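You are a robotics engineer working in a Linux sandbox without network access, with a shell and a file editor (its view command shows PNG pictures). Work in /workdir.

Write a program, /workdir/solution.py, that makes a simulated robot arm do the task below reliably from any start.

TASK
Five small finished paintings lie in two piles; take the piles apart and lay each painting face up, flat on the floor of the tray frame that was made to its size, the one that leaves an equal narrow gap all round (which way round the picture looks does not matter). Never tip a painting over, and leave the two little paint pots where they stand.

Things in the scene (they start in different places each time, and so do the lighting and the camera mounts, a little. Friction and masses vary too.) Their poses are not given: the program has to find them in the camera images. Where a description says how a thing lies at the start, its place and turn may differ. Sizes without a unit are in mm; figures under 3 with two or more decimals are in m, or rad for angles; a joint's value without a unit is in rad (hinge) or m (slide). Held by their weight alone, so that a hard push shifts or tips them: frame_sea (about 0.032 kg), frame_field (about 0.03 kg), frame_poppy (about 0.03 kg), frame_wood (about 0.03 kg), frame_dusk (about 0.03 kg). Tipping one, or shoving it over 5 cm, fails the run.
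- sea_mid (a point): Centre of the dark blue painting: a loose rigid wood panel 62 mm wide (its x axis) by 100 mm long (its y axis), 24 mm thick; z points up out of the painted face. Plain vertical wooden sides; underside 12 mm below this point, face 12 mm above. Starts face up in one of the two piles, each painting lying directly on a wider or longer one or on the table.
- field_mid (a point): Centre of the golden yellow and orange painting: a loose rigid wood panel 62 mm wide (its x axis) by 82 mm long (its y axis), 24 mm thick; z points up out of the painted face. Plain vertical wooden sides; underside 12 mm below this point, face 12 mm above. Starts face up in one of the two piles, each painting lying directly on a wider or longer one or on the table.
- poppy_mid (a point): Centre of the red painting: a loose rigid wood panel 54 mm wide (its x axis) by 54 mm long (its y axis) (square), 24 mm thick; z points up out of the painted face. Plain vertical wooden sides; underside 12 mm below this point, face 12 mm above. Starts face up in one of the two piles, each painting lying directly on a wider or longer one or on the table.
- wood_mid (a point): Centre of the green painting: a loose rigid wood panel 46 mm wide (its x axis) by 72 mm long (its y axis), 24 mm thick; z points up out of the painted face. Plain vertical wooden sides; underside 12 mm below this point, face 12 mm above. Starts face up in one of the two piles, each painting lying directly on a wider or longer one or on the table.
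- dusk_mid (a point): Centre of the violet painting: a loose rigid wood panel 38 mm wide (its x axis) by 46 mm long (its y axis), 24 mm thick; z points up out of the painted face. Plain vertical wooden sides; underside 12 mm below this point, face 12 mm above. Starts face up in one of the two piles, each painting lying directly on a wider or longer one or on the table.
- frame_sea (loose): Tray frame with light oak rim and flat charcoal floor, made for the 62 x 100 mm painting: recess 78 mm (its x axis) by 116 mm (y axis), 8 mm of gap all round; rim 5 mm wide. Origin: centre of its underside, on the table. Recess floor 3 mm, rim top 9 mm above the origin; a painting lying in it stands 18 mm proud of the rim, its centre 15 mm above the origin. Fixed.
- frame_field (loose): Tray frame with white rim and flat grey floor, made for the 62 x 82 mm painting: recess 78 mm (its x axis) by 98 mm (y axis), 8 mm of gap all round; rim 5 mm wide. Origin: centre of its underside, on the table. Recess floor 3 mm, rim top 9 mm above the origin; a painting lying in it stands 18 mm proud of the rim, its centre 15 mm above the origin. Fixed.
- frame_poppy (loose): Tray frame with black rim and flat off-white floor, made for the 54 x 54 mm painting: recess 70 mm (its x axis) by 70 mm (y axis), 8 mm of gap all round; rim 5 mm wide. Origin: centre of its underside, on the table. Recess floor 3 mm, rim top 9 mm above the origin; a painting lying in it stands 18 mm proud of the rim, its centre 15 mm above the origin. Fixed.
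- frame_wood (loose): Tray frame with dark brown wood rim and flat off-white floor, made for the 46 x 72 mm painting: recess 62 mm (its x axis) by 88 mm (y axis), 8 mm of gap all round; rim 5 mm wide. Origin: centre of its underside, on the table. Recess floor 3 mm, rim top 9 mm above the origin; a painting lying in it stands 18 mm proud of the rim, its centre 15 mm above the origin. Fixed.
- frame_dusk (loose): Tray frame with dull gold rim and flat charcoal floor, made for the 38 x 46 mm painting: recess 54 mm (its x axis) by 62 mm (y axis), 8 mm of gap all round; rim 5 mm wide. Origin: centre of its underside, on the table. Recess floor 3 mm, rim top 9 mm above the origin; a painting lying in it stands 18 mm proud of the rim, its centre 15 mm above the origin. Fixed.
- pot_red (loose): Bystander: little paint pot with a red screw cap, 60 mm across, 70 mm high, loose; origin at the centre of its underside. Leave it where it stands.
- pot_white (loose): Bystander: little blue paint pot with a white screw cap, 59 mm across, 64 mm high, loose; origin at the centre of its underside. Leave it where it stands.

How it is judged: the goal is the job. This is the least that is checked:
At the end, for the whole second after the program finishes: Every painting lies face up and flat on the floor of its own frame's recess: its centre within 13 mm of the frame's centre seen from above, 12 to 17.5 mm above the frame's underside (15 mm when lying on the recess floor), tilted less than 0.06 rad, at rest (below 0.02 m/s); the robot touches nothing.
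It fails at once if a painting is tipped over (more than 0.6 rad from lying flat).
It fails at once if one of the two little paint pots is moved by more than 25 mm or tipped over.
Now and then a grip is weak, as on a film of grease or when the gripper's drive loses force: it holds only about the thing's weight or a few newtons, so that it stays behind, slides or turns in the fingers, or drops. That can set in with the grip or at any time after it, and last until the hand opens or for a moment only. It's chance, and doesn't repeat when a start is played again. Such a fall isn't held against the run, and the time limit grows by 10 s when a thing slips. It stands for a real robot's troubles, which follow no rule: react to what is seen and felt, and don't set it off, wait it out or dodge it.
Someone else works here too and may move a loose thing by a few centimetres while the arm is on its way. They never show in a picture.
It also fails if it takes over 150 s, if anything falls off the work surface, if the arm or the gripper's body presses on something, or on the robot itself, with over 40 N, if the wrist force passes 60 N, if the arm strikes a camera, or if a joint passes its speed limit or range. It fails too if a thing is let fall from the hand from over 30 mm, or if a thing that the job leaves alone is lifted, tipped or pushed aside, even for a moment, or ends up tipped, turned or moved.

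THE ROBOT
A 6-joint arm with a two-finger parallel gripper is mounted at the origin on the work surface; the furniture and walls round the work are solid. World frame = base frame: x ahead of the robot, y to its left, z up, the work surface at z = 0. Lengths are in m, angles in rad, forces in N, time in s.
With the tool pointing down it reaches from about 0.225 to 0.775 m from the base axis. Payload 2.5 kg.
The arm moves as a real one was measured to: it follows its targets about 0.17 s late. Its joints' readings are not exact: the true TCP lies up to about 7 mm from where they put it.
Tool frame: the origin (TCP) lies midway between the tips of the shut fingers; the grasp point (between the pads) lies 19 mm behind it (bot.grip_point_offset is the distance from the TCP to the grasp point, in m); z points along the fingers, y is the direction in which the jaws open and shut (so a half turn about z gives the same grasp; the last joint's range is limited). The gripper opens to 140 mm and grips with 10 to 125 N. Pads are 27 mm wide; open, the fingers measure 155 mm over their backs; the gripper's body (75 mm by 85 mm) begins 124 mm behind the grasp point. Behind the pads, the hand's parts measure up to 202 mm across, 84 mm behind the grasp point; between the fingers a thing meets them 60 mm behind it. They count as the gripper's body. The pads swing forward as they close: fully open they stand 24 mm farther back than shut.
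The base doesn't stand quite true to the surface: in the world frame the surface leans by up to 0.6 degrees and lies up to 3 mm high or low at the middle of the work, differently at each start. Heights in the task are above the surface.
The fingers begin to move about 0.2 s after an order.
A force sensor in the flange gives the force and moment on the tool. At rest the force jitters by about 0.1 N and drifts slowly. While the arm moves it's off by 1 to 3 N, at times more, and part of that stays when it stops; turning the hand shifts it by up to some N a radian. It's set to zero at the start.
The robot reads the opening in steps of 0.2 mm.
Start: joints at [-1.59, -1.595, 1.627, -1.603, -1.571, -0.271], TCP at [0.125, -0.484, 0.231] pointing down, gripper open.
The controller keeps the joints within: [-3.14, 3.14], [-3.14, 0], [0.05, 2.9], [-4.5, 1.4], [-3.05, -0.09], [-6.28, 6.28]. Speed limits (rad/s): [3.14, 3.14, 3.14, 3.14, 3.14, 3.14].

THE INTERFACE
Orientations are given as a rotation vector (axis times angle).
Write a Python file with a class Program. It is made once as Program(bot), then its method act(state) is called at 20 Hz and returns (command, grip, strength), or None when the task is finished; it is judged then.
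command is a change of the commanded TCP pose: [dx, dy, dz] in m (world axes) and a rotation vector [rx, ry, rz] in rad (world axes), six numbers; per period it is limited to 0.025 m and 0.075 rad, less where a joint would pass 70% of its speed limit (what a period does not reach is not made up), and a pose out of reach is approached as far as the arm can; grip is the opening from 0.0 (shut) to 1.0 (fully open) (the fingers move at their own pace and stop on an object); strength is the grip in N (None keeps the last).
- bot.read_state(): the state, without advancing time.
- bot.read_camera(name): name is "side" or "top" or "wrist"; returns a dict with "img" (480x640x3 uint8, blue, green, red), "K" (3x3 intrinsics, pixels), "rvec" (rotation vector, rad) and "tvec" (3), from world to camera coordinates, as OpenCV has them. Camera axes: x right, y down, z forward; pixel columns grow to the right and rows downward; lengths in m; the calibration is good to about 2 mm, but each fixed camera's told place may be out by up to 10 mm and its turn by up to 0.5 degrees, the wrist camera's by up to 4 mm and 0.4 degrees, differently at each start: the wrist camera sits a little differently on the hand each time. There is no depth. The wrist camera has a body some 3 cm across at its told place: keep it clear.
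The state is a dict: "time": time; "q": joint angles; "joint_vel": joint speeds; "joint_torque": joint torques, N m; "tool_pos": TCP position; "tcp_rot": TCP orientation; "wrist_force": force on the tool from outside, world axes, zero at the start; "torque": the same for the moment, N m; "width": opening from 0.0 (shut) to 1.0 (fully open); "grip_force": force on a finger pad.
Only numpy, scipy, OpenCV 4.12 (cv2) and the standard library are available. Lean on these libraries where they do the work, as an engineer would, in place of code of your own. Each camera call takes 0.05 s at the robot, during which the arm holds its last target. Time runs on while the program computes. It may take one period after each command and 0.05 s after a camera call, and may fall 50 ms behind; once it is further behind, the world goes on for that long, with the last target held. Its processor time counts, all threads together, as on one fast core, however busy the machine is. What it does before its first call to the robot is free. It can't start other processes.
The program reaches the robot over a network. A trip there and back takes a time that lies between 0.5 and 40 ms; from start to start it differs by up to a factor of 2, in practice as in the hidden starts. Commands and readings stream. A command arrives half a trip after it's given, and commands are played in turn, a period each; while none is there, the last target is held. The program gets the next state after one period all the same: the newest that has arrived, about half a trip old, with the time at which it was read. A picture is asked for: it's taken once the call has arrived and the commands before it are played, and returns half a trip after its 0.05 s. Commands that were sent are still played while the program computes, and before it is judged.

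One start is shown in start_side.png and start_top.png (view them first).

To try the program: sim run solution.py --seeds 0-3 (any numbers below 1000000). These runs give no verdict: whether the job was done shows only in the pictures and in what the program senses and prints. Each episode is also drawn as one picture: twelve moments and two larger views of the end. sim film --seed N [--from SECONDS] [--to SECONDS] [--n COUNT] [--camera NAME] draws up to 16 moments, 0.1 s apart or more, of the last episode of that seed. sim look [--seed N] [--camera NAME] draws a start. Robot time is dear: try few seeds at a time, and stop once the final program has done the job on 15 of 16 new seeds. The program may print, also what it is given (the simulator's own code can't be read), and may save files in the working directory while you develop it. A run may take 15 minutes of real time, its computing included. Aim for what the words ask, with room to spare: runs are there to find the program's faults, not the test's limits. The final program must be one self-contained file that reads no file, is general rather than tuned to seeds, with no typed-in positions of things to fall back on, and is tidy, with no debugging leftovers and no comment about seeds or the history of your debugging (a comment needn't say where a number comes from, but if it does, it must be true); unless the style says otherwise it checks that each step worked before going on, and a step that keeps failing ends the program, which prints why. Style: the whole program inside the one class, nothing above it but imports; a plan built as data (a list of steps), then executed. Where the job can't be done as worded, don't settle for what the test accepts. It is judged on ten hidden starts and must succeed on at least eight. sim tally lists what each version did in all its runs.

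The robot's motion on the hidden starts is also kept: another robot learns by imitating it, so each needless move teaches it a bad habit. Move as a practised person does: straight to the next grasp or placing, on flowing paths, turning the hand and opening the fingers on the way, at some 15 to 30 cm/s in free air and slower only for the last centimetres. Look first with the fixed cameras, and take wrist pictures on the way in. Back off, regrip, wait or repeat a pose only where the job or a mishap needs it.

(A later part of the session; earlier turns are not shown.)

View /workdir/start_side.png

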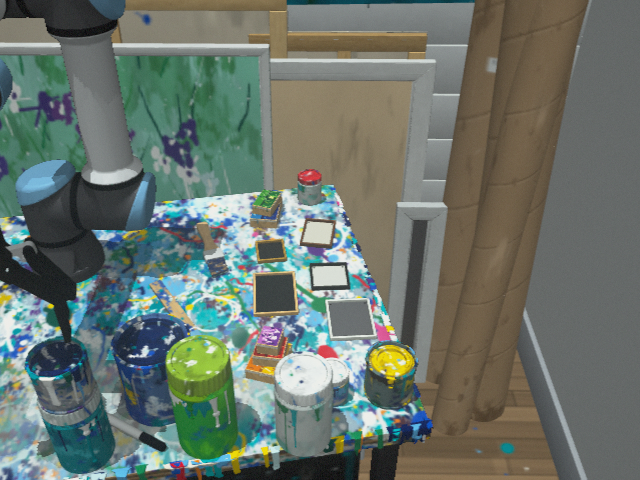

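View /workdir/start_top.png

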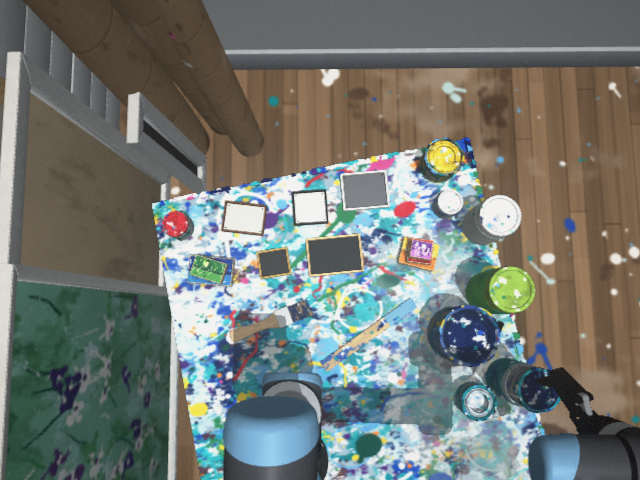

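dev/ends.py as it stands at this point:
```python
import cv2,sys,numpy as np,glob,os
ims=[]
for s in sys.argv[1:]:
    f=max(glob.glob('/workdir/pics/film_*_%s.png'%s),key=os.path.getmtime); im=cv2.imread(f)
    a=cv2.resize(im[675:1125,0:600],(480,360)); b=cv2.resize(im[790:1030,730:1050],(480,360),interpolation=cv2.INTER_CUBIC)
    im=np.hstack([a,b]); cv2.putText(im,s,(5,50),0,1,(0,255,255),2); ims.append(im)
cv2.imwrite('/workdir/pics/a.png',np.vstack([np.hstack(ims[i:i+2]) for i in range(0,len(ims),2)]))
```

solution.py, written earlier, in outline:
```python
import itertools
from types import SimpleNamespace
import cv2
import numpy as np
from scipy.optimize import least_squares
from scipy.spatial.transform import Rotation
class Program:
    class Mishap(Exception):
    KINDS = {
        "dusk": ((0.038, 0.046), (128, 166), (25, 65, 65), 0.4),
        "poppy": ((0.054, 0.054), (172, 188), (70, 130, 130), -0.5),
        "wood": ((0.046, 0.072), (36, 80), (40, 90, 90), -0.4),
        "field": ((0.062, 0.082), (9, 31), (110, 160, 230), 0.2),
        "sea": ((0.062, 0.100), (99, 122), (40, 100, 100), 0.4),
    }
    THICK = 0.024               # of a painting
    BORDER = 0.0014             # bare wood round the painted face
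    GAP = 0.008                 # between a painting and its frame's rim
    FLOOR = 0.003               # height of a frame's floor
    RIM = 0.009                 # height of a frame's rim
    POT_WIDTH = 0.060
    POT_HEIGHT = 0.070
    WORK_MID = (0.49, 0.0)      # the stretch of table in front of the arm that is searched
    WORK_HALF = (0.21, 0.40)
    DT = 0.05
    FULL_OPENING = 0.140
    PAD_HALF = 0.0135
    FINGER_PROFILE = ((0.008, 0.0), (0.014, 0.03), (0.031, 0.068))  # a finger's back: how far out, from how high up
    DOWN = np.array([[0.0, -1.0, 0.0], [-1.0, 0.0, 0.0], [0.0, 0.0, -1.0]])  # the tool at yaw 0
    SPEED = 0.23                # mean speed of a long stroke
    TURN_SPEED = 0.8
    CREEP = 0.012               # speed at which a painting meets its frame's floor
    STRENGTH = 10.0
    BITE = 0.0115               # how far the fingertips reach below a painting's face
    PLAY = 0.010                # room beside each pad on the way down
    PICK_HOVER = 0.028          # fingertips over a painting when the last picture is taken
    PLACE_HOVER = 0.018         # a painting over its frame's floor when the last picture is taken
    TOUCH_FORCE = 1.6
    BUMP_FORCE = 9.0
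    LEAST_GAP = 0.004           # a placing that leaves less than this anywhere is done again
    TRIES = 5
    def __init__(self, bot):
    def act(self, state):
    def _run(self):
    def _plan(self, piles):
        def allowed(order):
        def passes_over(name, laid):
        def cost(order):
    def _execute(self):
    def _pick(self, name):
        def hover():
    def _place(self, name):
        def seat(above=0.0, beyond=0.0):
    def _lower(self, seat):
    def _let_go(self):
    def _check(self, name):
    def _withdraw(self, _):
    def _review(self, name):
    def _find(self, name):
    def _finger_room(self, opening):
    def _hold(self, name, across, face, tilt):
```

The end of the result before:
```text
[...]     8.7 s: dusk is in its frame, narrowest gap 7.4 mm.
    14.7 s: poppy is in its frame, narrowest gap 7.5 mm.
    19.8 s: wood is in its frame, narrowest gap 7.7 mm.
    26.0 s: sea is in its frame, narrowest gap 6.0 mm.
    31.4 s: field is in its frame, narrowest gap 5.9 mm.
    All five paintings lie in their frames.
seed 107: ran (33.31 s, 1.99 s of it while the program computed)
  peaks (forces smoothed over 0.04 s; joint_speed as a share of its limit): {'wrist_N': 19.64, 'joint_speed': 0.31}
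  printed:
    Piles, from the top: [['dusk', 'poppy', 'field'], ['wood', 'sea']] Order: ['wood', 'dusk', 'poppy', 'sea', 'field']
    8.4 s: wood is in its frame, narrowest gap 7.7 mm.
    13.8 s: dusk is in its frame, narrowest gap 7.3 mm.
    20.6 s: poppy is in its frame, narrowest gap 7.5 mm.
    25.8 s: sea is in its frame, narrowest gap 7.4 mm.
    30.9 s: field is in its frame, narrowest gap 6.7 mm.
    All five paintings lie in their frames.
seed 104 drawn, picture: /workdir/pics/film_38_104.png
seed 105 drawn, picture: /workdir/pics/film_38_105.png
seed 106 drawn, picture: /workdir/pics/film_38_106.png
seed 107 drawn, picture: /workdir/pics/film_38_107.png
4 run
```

```bash
cd /workdir && python3 dev/ends.py 104 105 106 107
```

View /workdir/pics/a.png

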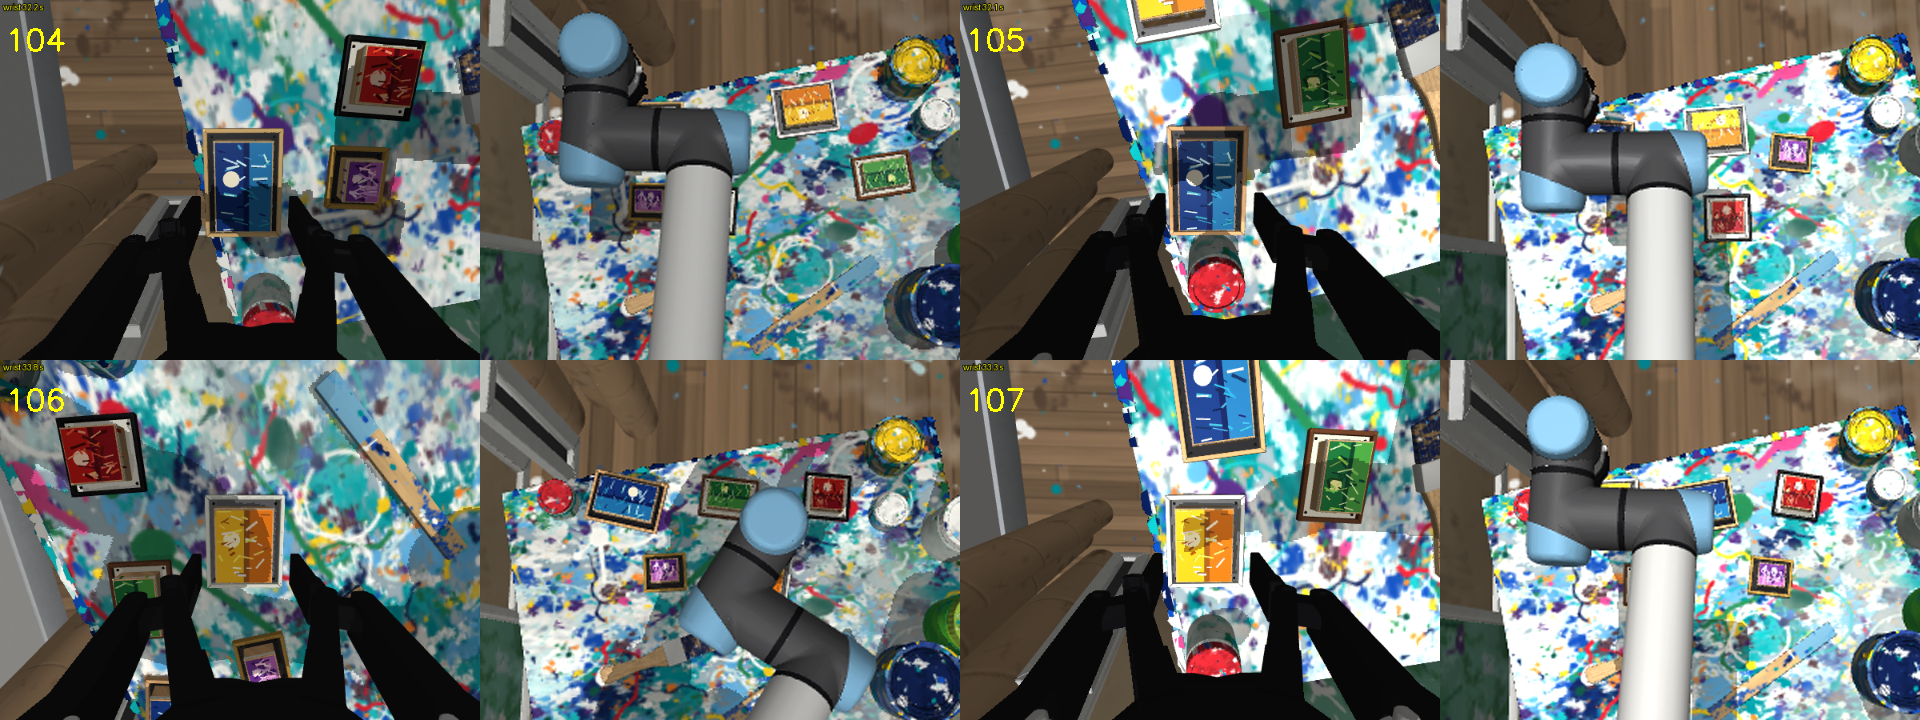

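```bash
cd /workdir && sim run solution.py --seeds 108-111 && python3 dev/ends.py 108 109 110 111
```

View /workdir/pics/a.png

```text
seed 108: ran (34.45 s, 2.23 s of it while the program computed)
  peaks (forces smoothed over 0.04 s; joint_speed as a share of its limit): {'wrist_N': 20.58, 'joint_speed': 0.27}; upsets: ['frame_sea was moved 27 mm at 11.8 s']
  printed:
    Piles, from the top: [['dusk', 'poppy', 'field'], ['wood', 'sea']] Order: ['wood', 'sea', 'dusk', 'poppy', 'field']
    7.9 s: wood is in its frame, narrowest gap 7.4 mm.
    14.8 s: sea is in its frame, narrowest gap 7.2 mm.
    20.2 s: dusk is in its frame, narrowest gap 7.6 mm.
    26.4 s: poppy is in its frame, narrowest gap 7.9 mm.
    32.0 s: field is in its frame, narrowest gap 7.6 mm.
    All five paintings lie in their frames.
seed 109: ran (33.34 s, 1.0 s of it while the program computed)
  peaks (forces smoothed over 0.04 s; joint_speed as a share of its limit): {'wrist_N': 24.1, 'joint_speed': 0.52}
  printed:
    Piles, from the top: [['dusk', 'poppy', 'sea'], ['wood', 'field']] Order: ['dusk', 'wood', 'poppy', 'sea', 'field']
    8.0 s: dusk is in its frame, narrowest gap 7.3 mm.
    13.9 s: wood is in its frame, narrowest gap 7.8 mm.
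    19.3 s: poppy is in its frame, narrowest gap 7.6 mm.
    25.7 s: sea is in its frame, narrowest gap 6.8 mm.
    30.9 s: field is in its frame, narrowest gap 6.3 mm.
    All five paintings lie in their frames.
seed 110: ran (35.86 s, 2.12 s of it while the program computed)
  peaks (forces smoothed over 0.04 s; joint_speed as a share of its limit): {'wrist_N': 13.53, 'joint_speed': 0.42}
  printed:
    Piles, from the top: [['dusk', 'poppy', 'sea'], ['wood', 'field']] Order: ['dusk', 'poppy', 'wood', 'field', 'sea']
    8.1 s: dusk is in its frame, narrowest gap 7.7 mm.
    13.5 s: poppy is in its frame, narrowest gap 7.5 mm.
    20.7 s: wood is in its frame, narrowest gap 7.3 mm.
    27.8 s: field is in its frame, narrowest gap 7.1 mm.
    33.5 s: sea is in its frame, narrowest gap 7.6 mm.
    All five paintings lie in their frames.
seed 111: ran (35.36 s, 1.73 s of it while the program computed)
  peaks (forces smoothed over 0.04 s; joint_speed as a share of its limit): {'wrist_N': 32.94, 'joint_speed': 0.49}
  printed:
    Piles, from the top: [['dusk', 'wood', 'field'], ['poppy', 'sea']] Order: ['poppy', 'dusk', 'wood', 'sea', 'field']
    8.4 s: poppy is in its frame, narrowest gap 7.8 mm.
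    14.3 s: dusk is in its frame, narrowest gap 7.7 mm.
    20.1 s: wood is in its frame, narrowest gap 7.5 mm.
    26.2 s: sea is in its frame, narrowest gap 7.6 mm.
    33.0 s: field is in its frame, narrowest gap 7.8 mm.
    All five paintings lie in their frames.
seed 108 drawn, picture: /workdir/pics/film_42_108.png
seed 109 drawn, picture: /workdir/pics/film_42_109.png
seed 110 drawn, picture: /workdir/pics/film_42_110.png
seed 111 drawn, picture: /workdir/pics/film_42_111.png
4 run
```

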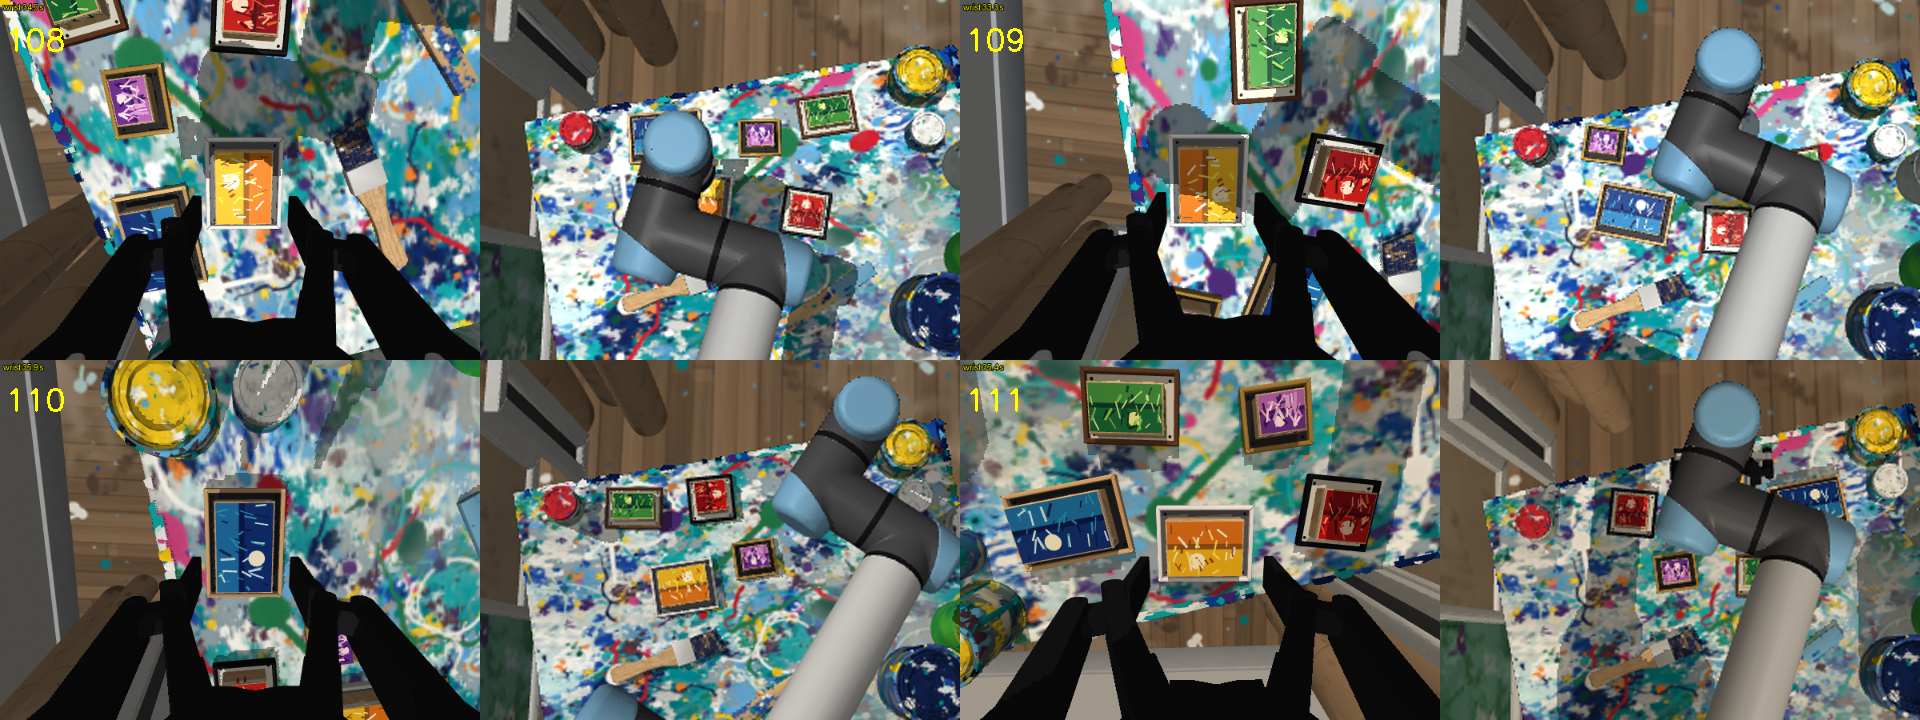

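View /workdir/pics/film_42_111.png

```bash
cd /workdir && sim film --seed 111 --from 26 --to 33.5 --n 16 --camera wrist
```

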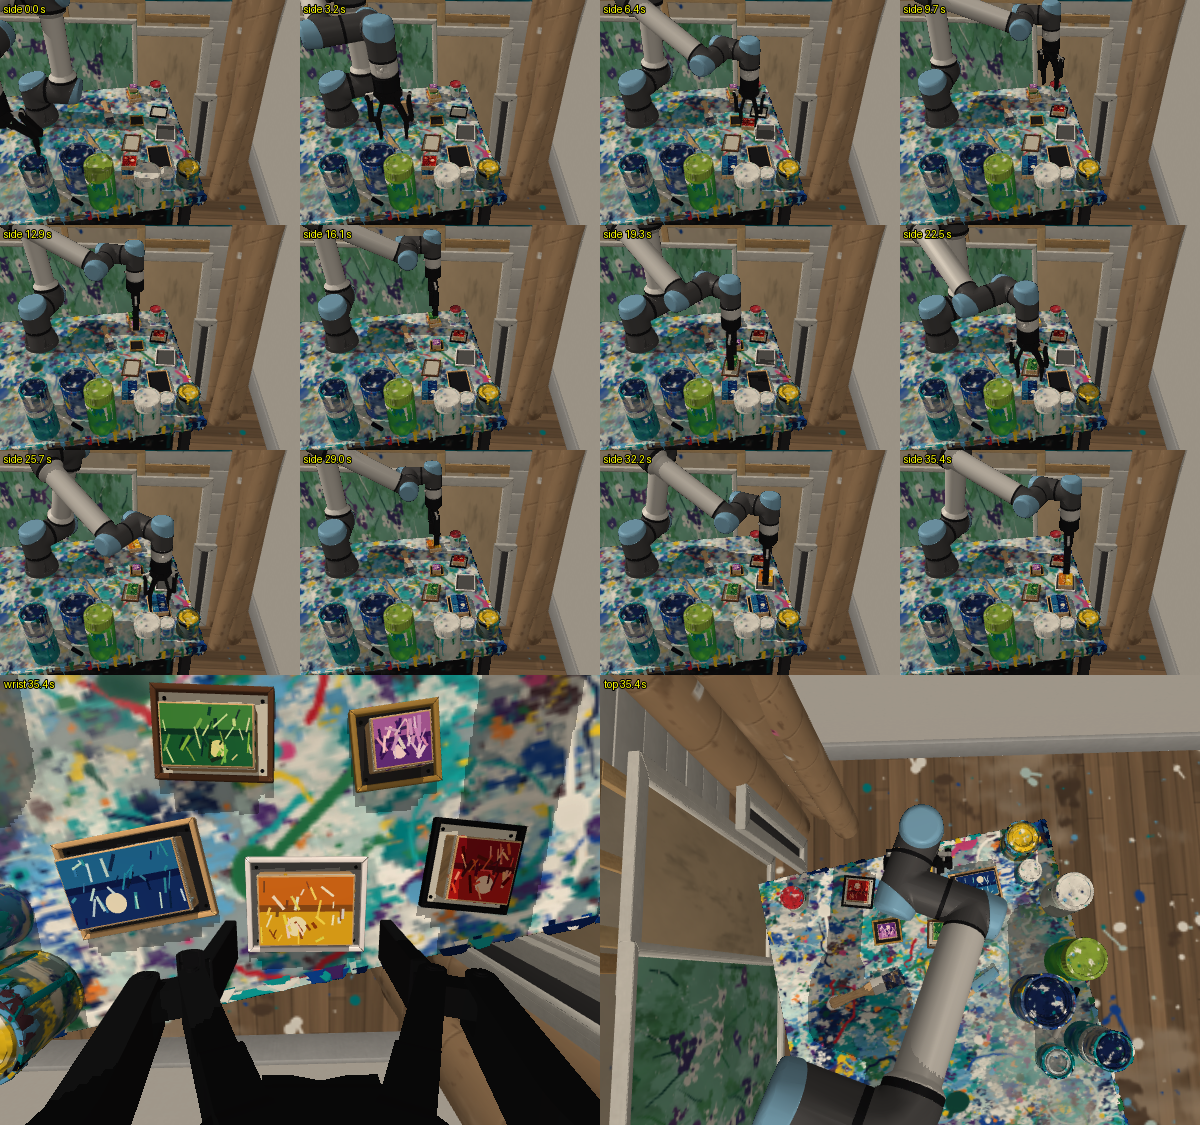

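```text
picture: /workdir/pics/part_3_111.png
```

View /workdir/pics/part_3_111.png

```bash
cd /workdir && sim look --seed 111 --camera top; cat dev/t1.py; ls dev | head -50
```

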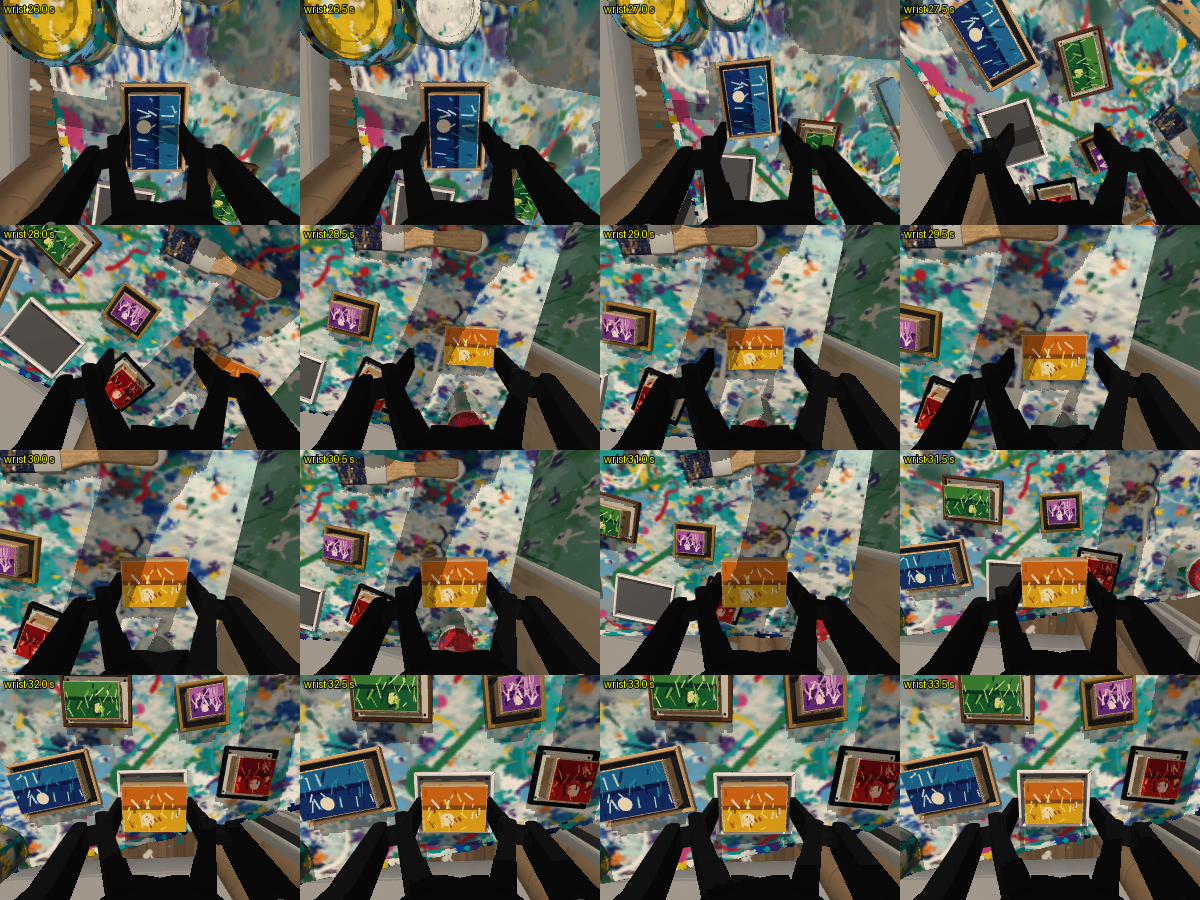

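```text
picture: /workdir/pics/look_5.png
import sys,time,glob; sys.path.insert(0,'/workdir')
from util import *
from solution import Program
cv2.setNumThreads(1)
class B:
    def __init__(s,d): s.d=d
    def read_camera(s,n): return s.d[n]
out=[]
o=Program._spot_painting
def sp(s,*a):
    r=o(s,*a); print(round(r[0],2),end=" "); return r
Program._spot_painting=sp
for k in range(12):
    d=load(k); p=Program(B(d)); p.state=d['st']; p.command=np.r_[d['st']['tool_pos'],0]
    t=time.process_time(); piles=p._survey(); p._plan(piles); print(round(time.process_time()-t,2),(p.mount_error*1e3).round(1))
    print([f.pose[:2].round(3) for f in p.pots]); v=p._view(d["top"])
    res=[(f.pose,p._size(n)+.016) for n,f in p.frames.items()]+[(f.pose,p._size(n)) for n,f in p.paintings.items()]+[(f.pose,(.06,.06)) for f in p.pots]
    im=cv2.resize(d['top']['img'],None,fx=2,fy=2,interpolation=cv2.INTER_CUBIC)
    for pose,size in res: cv2.polylines(im,[np.round((p._project(v,p._corners(pose,size))+.5)*2-.5).astype(np.int32)],True,(255,0,255) if pose[2]<.01 else (0,0,0),1)
    out.append(im[280:620,310:970])
cv2.imwrite('../pics/a.png',np.vstack([np.hstack(out[i:i+3]) for i in range(0,12,3)]))

ends.py
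fly.py
grab.py
logged.py
mk.py
plot.py
show.py
staged.py
sum.py
t1.py
t2.py
t3.py
t4.py
t5.py
t6.py
util.py
```

```bash
cd /workdir && cat dev/grab.py dev/util.py; ls; ls data* 2>/dev/null | head -30
```

View /workdir/pics/look_5.png

```text
import numpy as np, pickle, os, time
class Program:
    def __init__(s, bot):
        s.bot=bot
    def act(s, st):
        d={n:s.bot.read_camera(n) for n in ("top","side","wrist")}
        d['st']=st
        k=len([f for f in os.listdir('/workdir/data') if f.startswith('g')])
        pickle.dump(d,open('/workdir/data/g%02d.pkl'%k,'wb'))
        print(k, os.getcwd(), st, s.bot.grip_point_offset, [a for a in dir(s.bot) if a[0]!='_'])
        for n in ("top","side","wrist"): print(n,d[n]['K'].tolist(),d[n]['rvec'],d[n]['tvec'])
        return None
import numpy as np, cv2, pickle
def load(k): return pickle.load(open('/workdir/data/g%02d.pkl'%k,'rb'))
def Rt(c): return cv2.Rodrigues(np.array(c['rvec'],float))[0], np.array(c['tvec'],float)
def ortho(c,z=0,x0=0.1,x1=0.75,y0=-0.5,y1=0.5,res=0.001):
    R,t=Rt(c); K=np.array(c['K'])
    # col -> -y, row -> -x
    A=np.array([[0,-res,x1],[-res,0,y1],[0,0,z]])
    M=R@A; M[:,2]+=t
    return cv2.warpPerspective(c['img'],K@M,(int((y1-y0)/res),int((x1-x0)/res)),flags=cv2.WARP_INVERSE_MAP|cv2.INTER_CUBIC)

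def run(f):
    d=dict(pics=[],log=[],ev=[]); last=None
    import glob
    for g in sorted(glob.glob(f+'*')):
      with open(g,'rb') as h:
        while True:
            try: r=pickle.load(h)
            except Exception: break
            if isinstance(r[0],str): last=r[1]; continue
            d['pics']+=r[0]; d['log'].append(r[1]); d['ev']+=r[2]; d['sound']=r[3]; d['off']=r[4]
    d['pics'].append(last); return d
data
dev
pics
solution.py
start_side.png
start_top.png
f1158921.pkl
f1159922.pkl
f1160919.pkl
g00.pkl
g01.pkl
g02.pkl
g03.pkl
g04.pkl
g05.pkl
g06.pkl
g07.pkl
g08.pkl
g09.pkl
g10.pkl
g11.pkl
old22649.pkl
r22744_1541.pkl
r22889_1623.pkl
r22904_1622.pkl
r23167_1784.pkl
r23182_1786.pkl
r23182_1789.pkl
r23183_1793.pkl
r23570_2073.pkl
r23571_2071.pkl
r23805_2193.pkl
r23805_2193.pkl+
r23805_2193.pkl++
r23805_2193.pkl+++
r23807_2195.pkl
```

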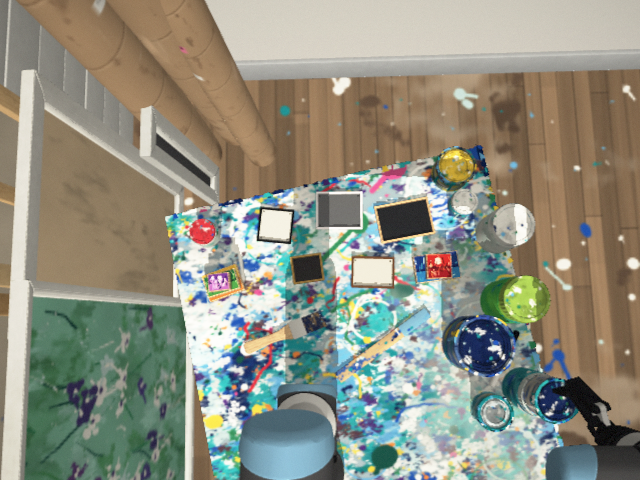

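```bash
cd /workdir && sim run dev/grab.py --seeds 100-111 | grep -c ran; sim run dev/grab.py --seeds 20-35 | grep -c ran; ls data/g*; cat > dev/t7.py <<'E'
import sys,time,glob; sys.path.insert(0,'/workdir')
from util import *
from solution import Program
cv2.setNumThreads(1)
class B:
    def __init__(s,d): s.d=d
    def read_camera(s,n): return s.d[n]
out=[]
N=len(glob.glob('/workdir/data/g*.pkl'))
for k in range(N):
    d=load(k); p=Program(B(d)); p.state=d['st']; p.command=np.r_[d['st']['tool_pos'],0]
    t=time.process_time(); piles=p._survey()
    print(k,round(time.process_time()-t,2),piles,[f.pose[:2].round(3) for f in p.pots]); v=p._view(d["top"])
    res=[(f.pose,p._size(n)+.016) for n,f in p.frames.items()]+[(f.pose,p._size(n)) for n,f in p.paintings.items()]+[(f.pose,(.06,.06)) for f in p.pots]
    im=d['top']['img'].copy()
    for pose,size in res: cv2.polylines(im,[np.round(p._project(v,p._corners(pose,size))).astype(np.int32)],True,(255,0,255) if pose[2]<.01 else (0,0,255) if size[0]==.06 else (0,0,0),1)
    im=im[130:320,150:520].copy(); cv2.putText(im,str(k),(5,20),0,.6,(0,255,255),2); out.append(im)
while len(out)%5: out.append(out[0]*0)
cv2.imwrite('../pics/a.png',np.vstack([np.hstack(out[i:i+5]) for i in range(0,len(out),5)]))
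E
cd dev && python3 t7.py
```

View /workdir/pics/a.png

```text
12
16
data/g00.pkl
data/g01.pkl
data/g02.pkl
data/g03.pkl
data/g04.pkl
data/g05.pkl
data/g06.pkl
data/g07.pkl
data/g08.pkl
data/g09.pkl
data/g10.pkl
data/g11.pkl
data/g12.pkl
data/g13.pkl
data/g14.pkl
data/g15.pkl
data/g16.pkl
data/g17.pkl
data/g18.pkl
data/g19.pkl
data/g20.pkl
data/g21.pkl
data/g22.pkl
data/g23.pkl
data/g24.pkl
data/g25.pkl
data/g26.pkl
data/g27.pkl
data/g28.pkl
data/g29.pkl
data/g30.pkl
data/g31.pkl
data/g32.pkl
data/g33.pkl
data/g34.pkl
data/g35.pkl
data/g36.pkl
data/g37.pkl
data/g38.pkl
data/g39.pkl
0 1.01 [['dusk', 'wood', 'sea'], ['poppy', 'field']] [array([0.544, 0.244]), array([ 0.572, -0.344])]
1 1.34 [['dusk', 'poppy', 'field'], ['wood', 'sea']] [array([0.56 , 0.228]), array([ 0.572, -0.356])]
2 1.31 [['dusk', 'poppy', 'sea'], ['wood', 'field']] [array([0.536, 0.256]), array([ 0.58 , -0.376])]
3 1.27 [['dusk', 'wood', 'field'], ['poppy', 'sea']] [array([0.556, 0.212]), array([ 0.568, -0.34 ])]
4 1.38 [['dusk', 'poppy', 'field'], ['wood', 'sea']] [array([0.556, 0.224]), array([ 0.56 , -0.352])]
5 1.27 [['dusk', 'wood', 'field'], ['poppy', 'sea']] [array([0.54, 0.22]), array([ 0.572, -0.36 ])]
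6 1.24 [['dusk', 'wood', 'field'], ['poppy', 'sea']] [array([0.556, 0.232]), array([ 0.584, -0.368])]
7 1.35 [['dusk', 'poppy', 'sea'], ['wood', 'field']] [array([0.556, 0.22 ]), array([ 0.588, -0.364])]
8 1.19 [['dusk', 'wood', 'field'], ['poppy', 'sea']] [array([0.568, 0.236]), array([ 0.584, -0.36 ])]
9 1.43 [['dusk', 'poppy', 'field'], ['wood', 'sea']] [array([0.548, 0.228]), array([ 0.572, -0.376])]
10 1.13 [['dusk', 'wood', 'field'], ['poppy', 'sea']] [array([0.548, 0.224]), array([ 0.568, -0.344])]
11 0.96 [['dusk', 'wood', 'sea'], ['poppy', 'field']] [array([0.524, 0.204]), array([ 0.532, -0.344])]
12 1.07 [['dusk', 'poppy', 'sea'], ['wood', 'field']] [array([0.52 , 0.236]), array([ 0.556, -0.344])]
13 1.1 [['dusk', 'poppy', 'field'], ['wood', 'sea']] [array([0.532, 0.248]), array([ 0.564, -0.356])]
14 0.85 [['dusk', 'wood', 'field'], ['poppy', 'sea']] [array([0.54 , 0.216]), array([ 0.588, -0.356])]
15 0.9 [['dusk', 'wood', 'field'], ['poppy', 'sea']] [array([0.536, 0.192]), array([ 0.568, -0.364])]
16 1.03 [['dusk', 'poppy', 'sea'], ['wood', 'field']] [array([0.532, 0.252]), array([ 0.564, -0.368])]
17 0.92 [['dusk', 'wood', 'sea'], ['poppy', 'field']] [array([0.56 , 0.232]), array([ 0.584, -0.348])]
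18 1.01 [['dusk', 'poppy', 'field'], ['wood', 'sea']] [array([0.548, 0.212]), array([ 0.572, -0.38 ])]
19 0.93 [['dusk', 'wood', 'sea'], ['poppy', 'field']] [array([0.556, 0.212]), array([ 0.54 , -0.336])]
20 1.22 [['dusk', 'poppy', 'field'], ['wood', 'sea']] [array([0.552, 0.212]), array([ 0.568, -0.36 ])]
21 1.04 [['dusk', 'poppy', 'sea'], ['wood', 'field']] [array([0.544, 0.204]), array([ 0.588, -0.004])]
22 1.0 [['dusk', 'poppy', 'sea'], ['wood', 'field']] [array([0.528, 0.228]), array([ 0.556, -0.356])]
23 0.92 [['dusk', 'wood', 'field'], ['poppy', 'sea']] [array([0.528, 0.212]), array([0.48, 0.22])]
24 0.87 [['dusk', 'field', 'sea'], ['poppy', 'wood']] [array([0.304, 0.096]), array([ 0.604, -0.4  ])]
25 0.88 [['dusk', 'wood', 'field'], ['poppy', 'sea']] [array([0.536, 0.256]), array([ 0.564, -0.368])]
26 0.97 [['dusk', 'poppy', 'field', 'sea'], ['wood']] [array([0.56 , 0.236]), array([ 0.572, -0.352])]
27 0.97 [['dusk', 'wood', 'sea'], ['poppy', 'field']] [array([0.552, 0.232]), array([ 0.532, -0.332])]
28 1.01 [['dusk', 'poppy', 'field'], ['wood', 'sea']] [array([0.54 , 0.232]), array([ 0.56, -0.34])]
29 1.01 [['dusk', 'poppy', 'sea'], ['wood', 'field']] [array([0.528, 0.256]), array([ 0.568, -0.368])]
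30 0.86 [['dusk', 'wood', 'field'], ['poppy', 'sea']] [array([0.516, 0.232]), array([ 0.564, -0.356])]
31 0.95 [['dusk', 'poppy', 'field'], ['wood', 'sea']] [array([0.56 , 0.232]), array([ 0.572, -0.376])]
32 0.98 [['dusk', 'poppy', 'field'], ['wood', 'sea']] [array([0.532, 0.244]), array([ 0.568, -0.348])]
33 0.84 [['dusk', 'wood', 'sea'], ['poppy', 'field']] [array([0.52 , 0.252]), array([ 0.564, -0.368])]
34 0.99 [['dusk', 'poppy', 'field'], ['wood', 'sea']] [array([0.504, 0.204]), array([ 0.564, -0.344])]
35 0.89 [['dusk', 'wood', 'sea'], ['poppy', 'field']] [array([0.572, 0.224]), array([ 0.58 , -0.368])]
36 0.94 [['dusk', 'poppy', 'sea'], ['wood', 'field']] [array([0.56, 0.24]), array([ 0.576, -0.34 ])]
37 0.97 [['dusk', 'poppy', 'sea'], ['wood', 'field']] [array([0.552, 0.232]), array([ 0.564, -0.372])]
38 0.91 [['dusk', 'poppy', 'field'], ['wood', 'sea']] [array([0.536, 0.236]), array([ 0.572, -0.364])]
39 0.92 [['dusk', 'poppy', 'sea'], ['wood', 'field']] [array([0.552, 0.22 ]), array([0.596, 0.008])]
```

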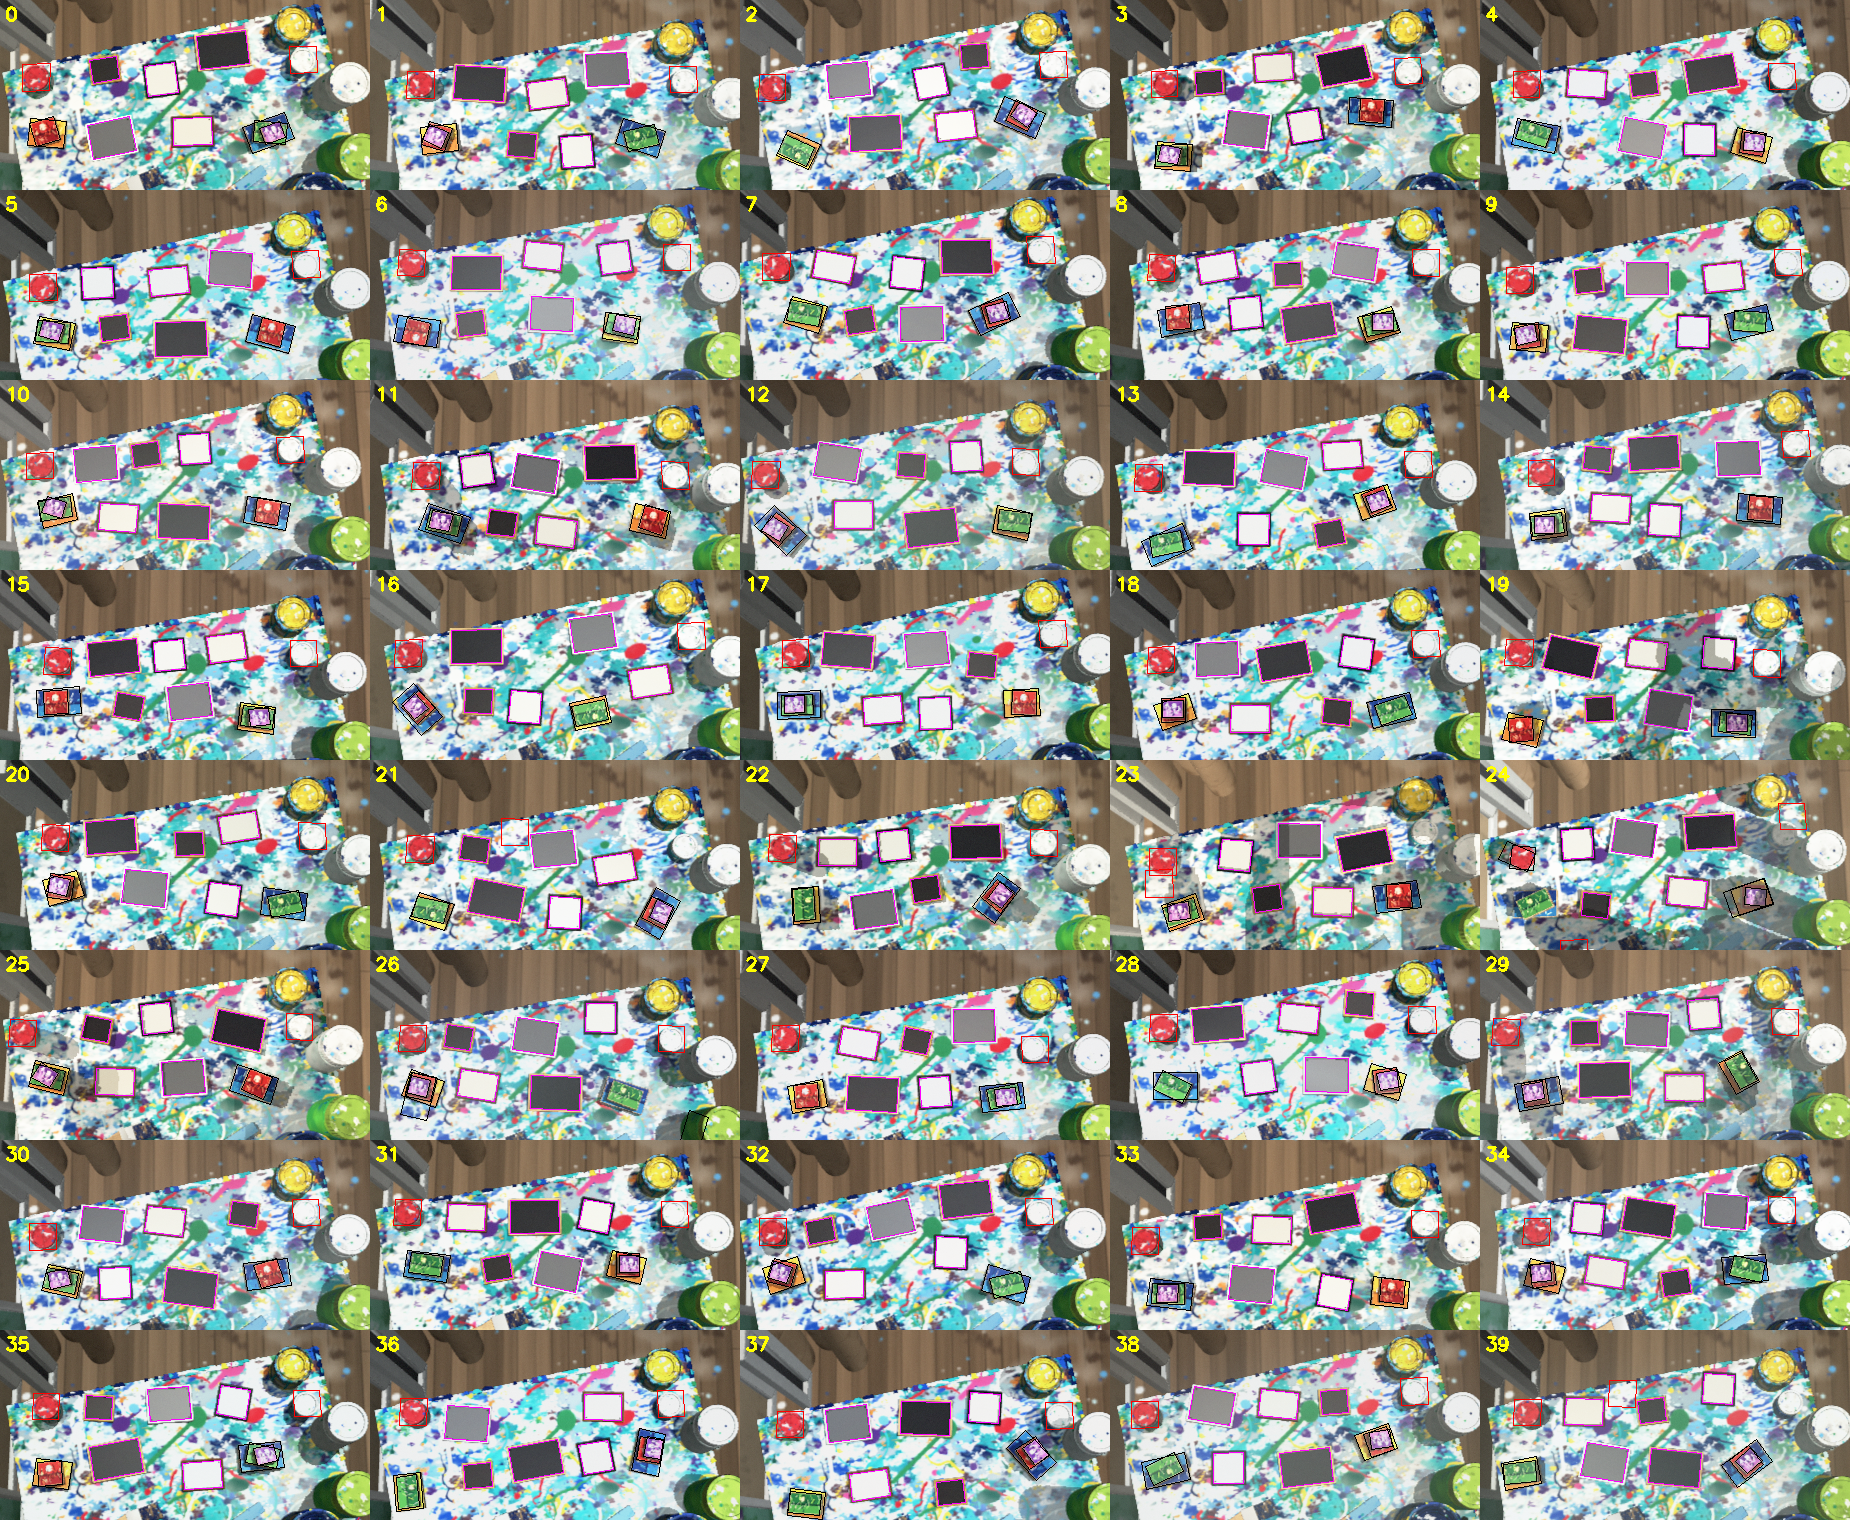

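```bash
cd /workdir/dev && cat > t8.py <<'E'
import sys; sys.path.insert(0,'/workdir')
from util import *
out=[]
for k in map(int,sys.argv[1:]):
    im=load(k)['top']['img'][120:340,150:560]; im=cv2.resize(im,None,fx=2.3,fy=2.3,interpolation=cv2.INTER_CUBIC); cv2.putText(im,str(k),(5,25),0,1,(0,255,255),2); out.append(im)
cv2.imwrite('../pics/a.png',np.vstack([np.hstack(out[i:i+2]) for i in range(0,len(out),2)]))
E
python3 t8.py 24 26 21 23 39 19
```

View /workdir/pics/a.png

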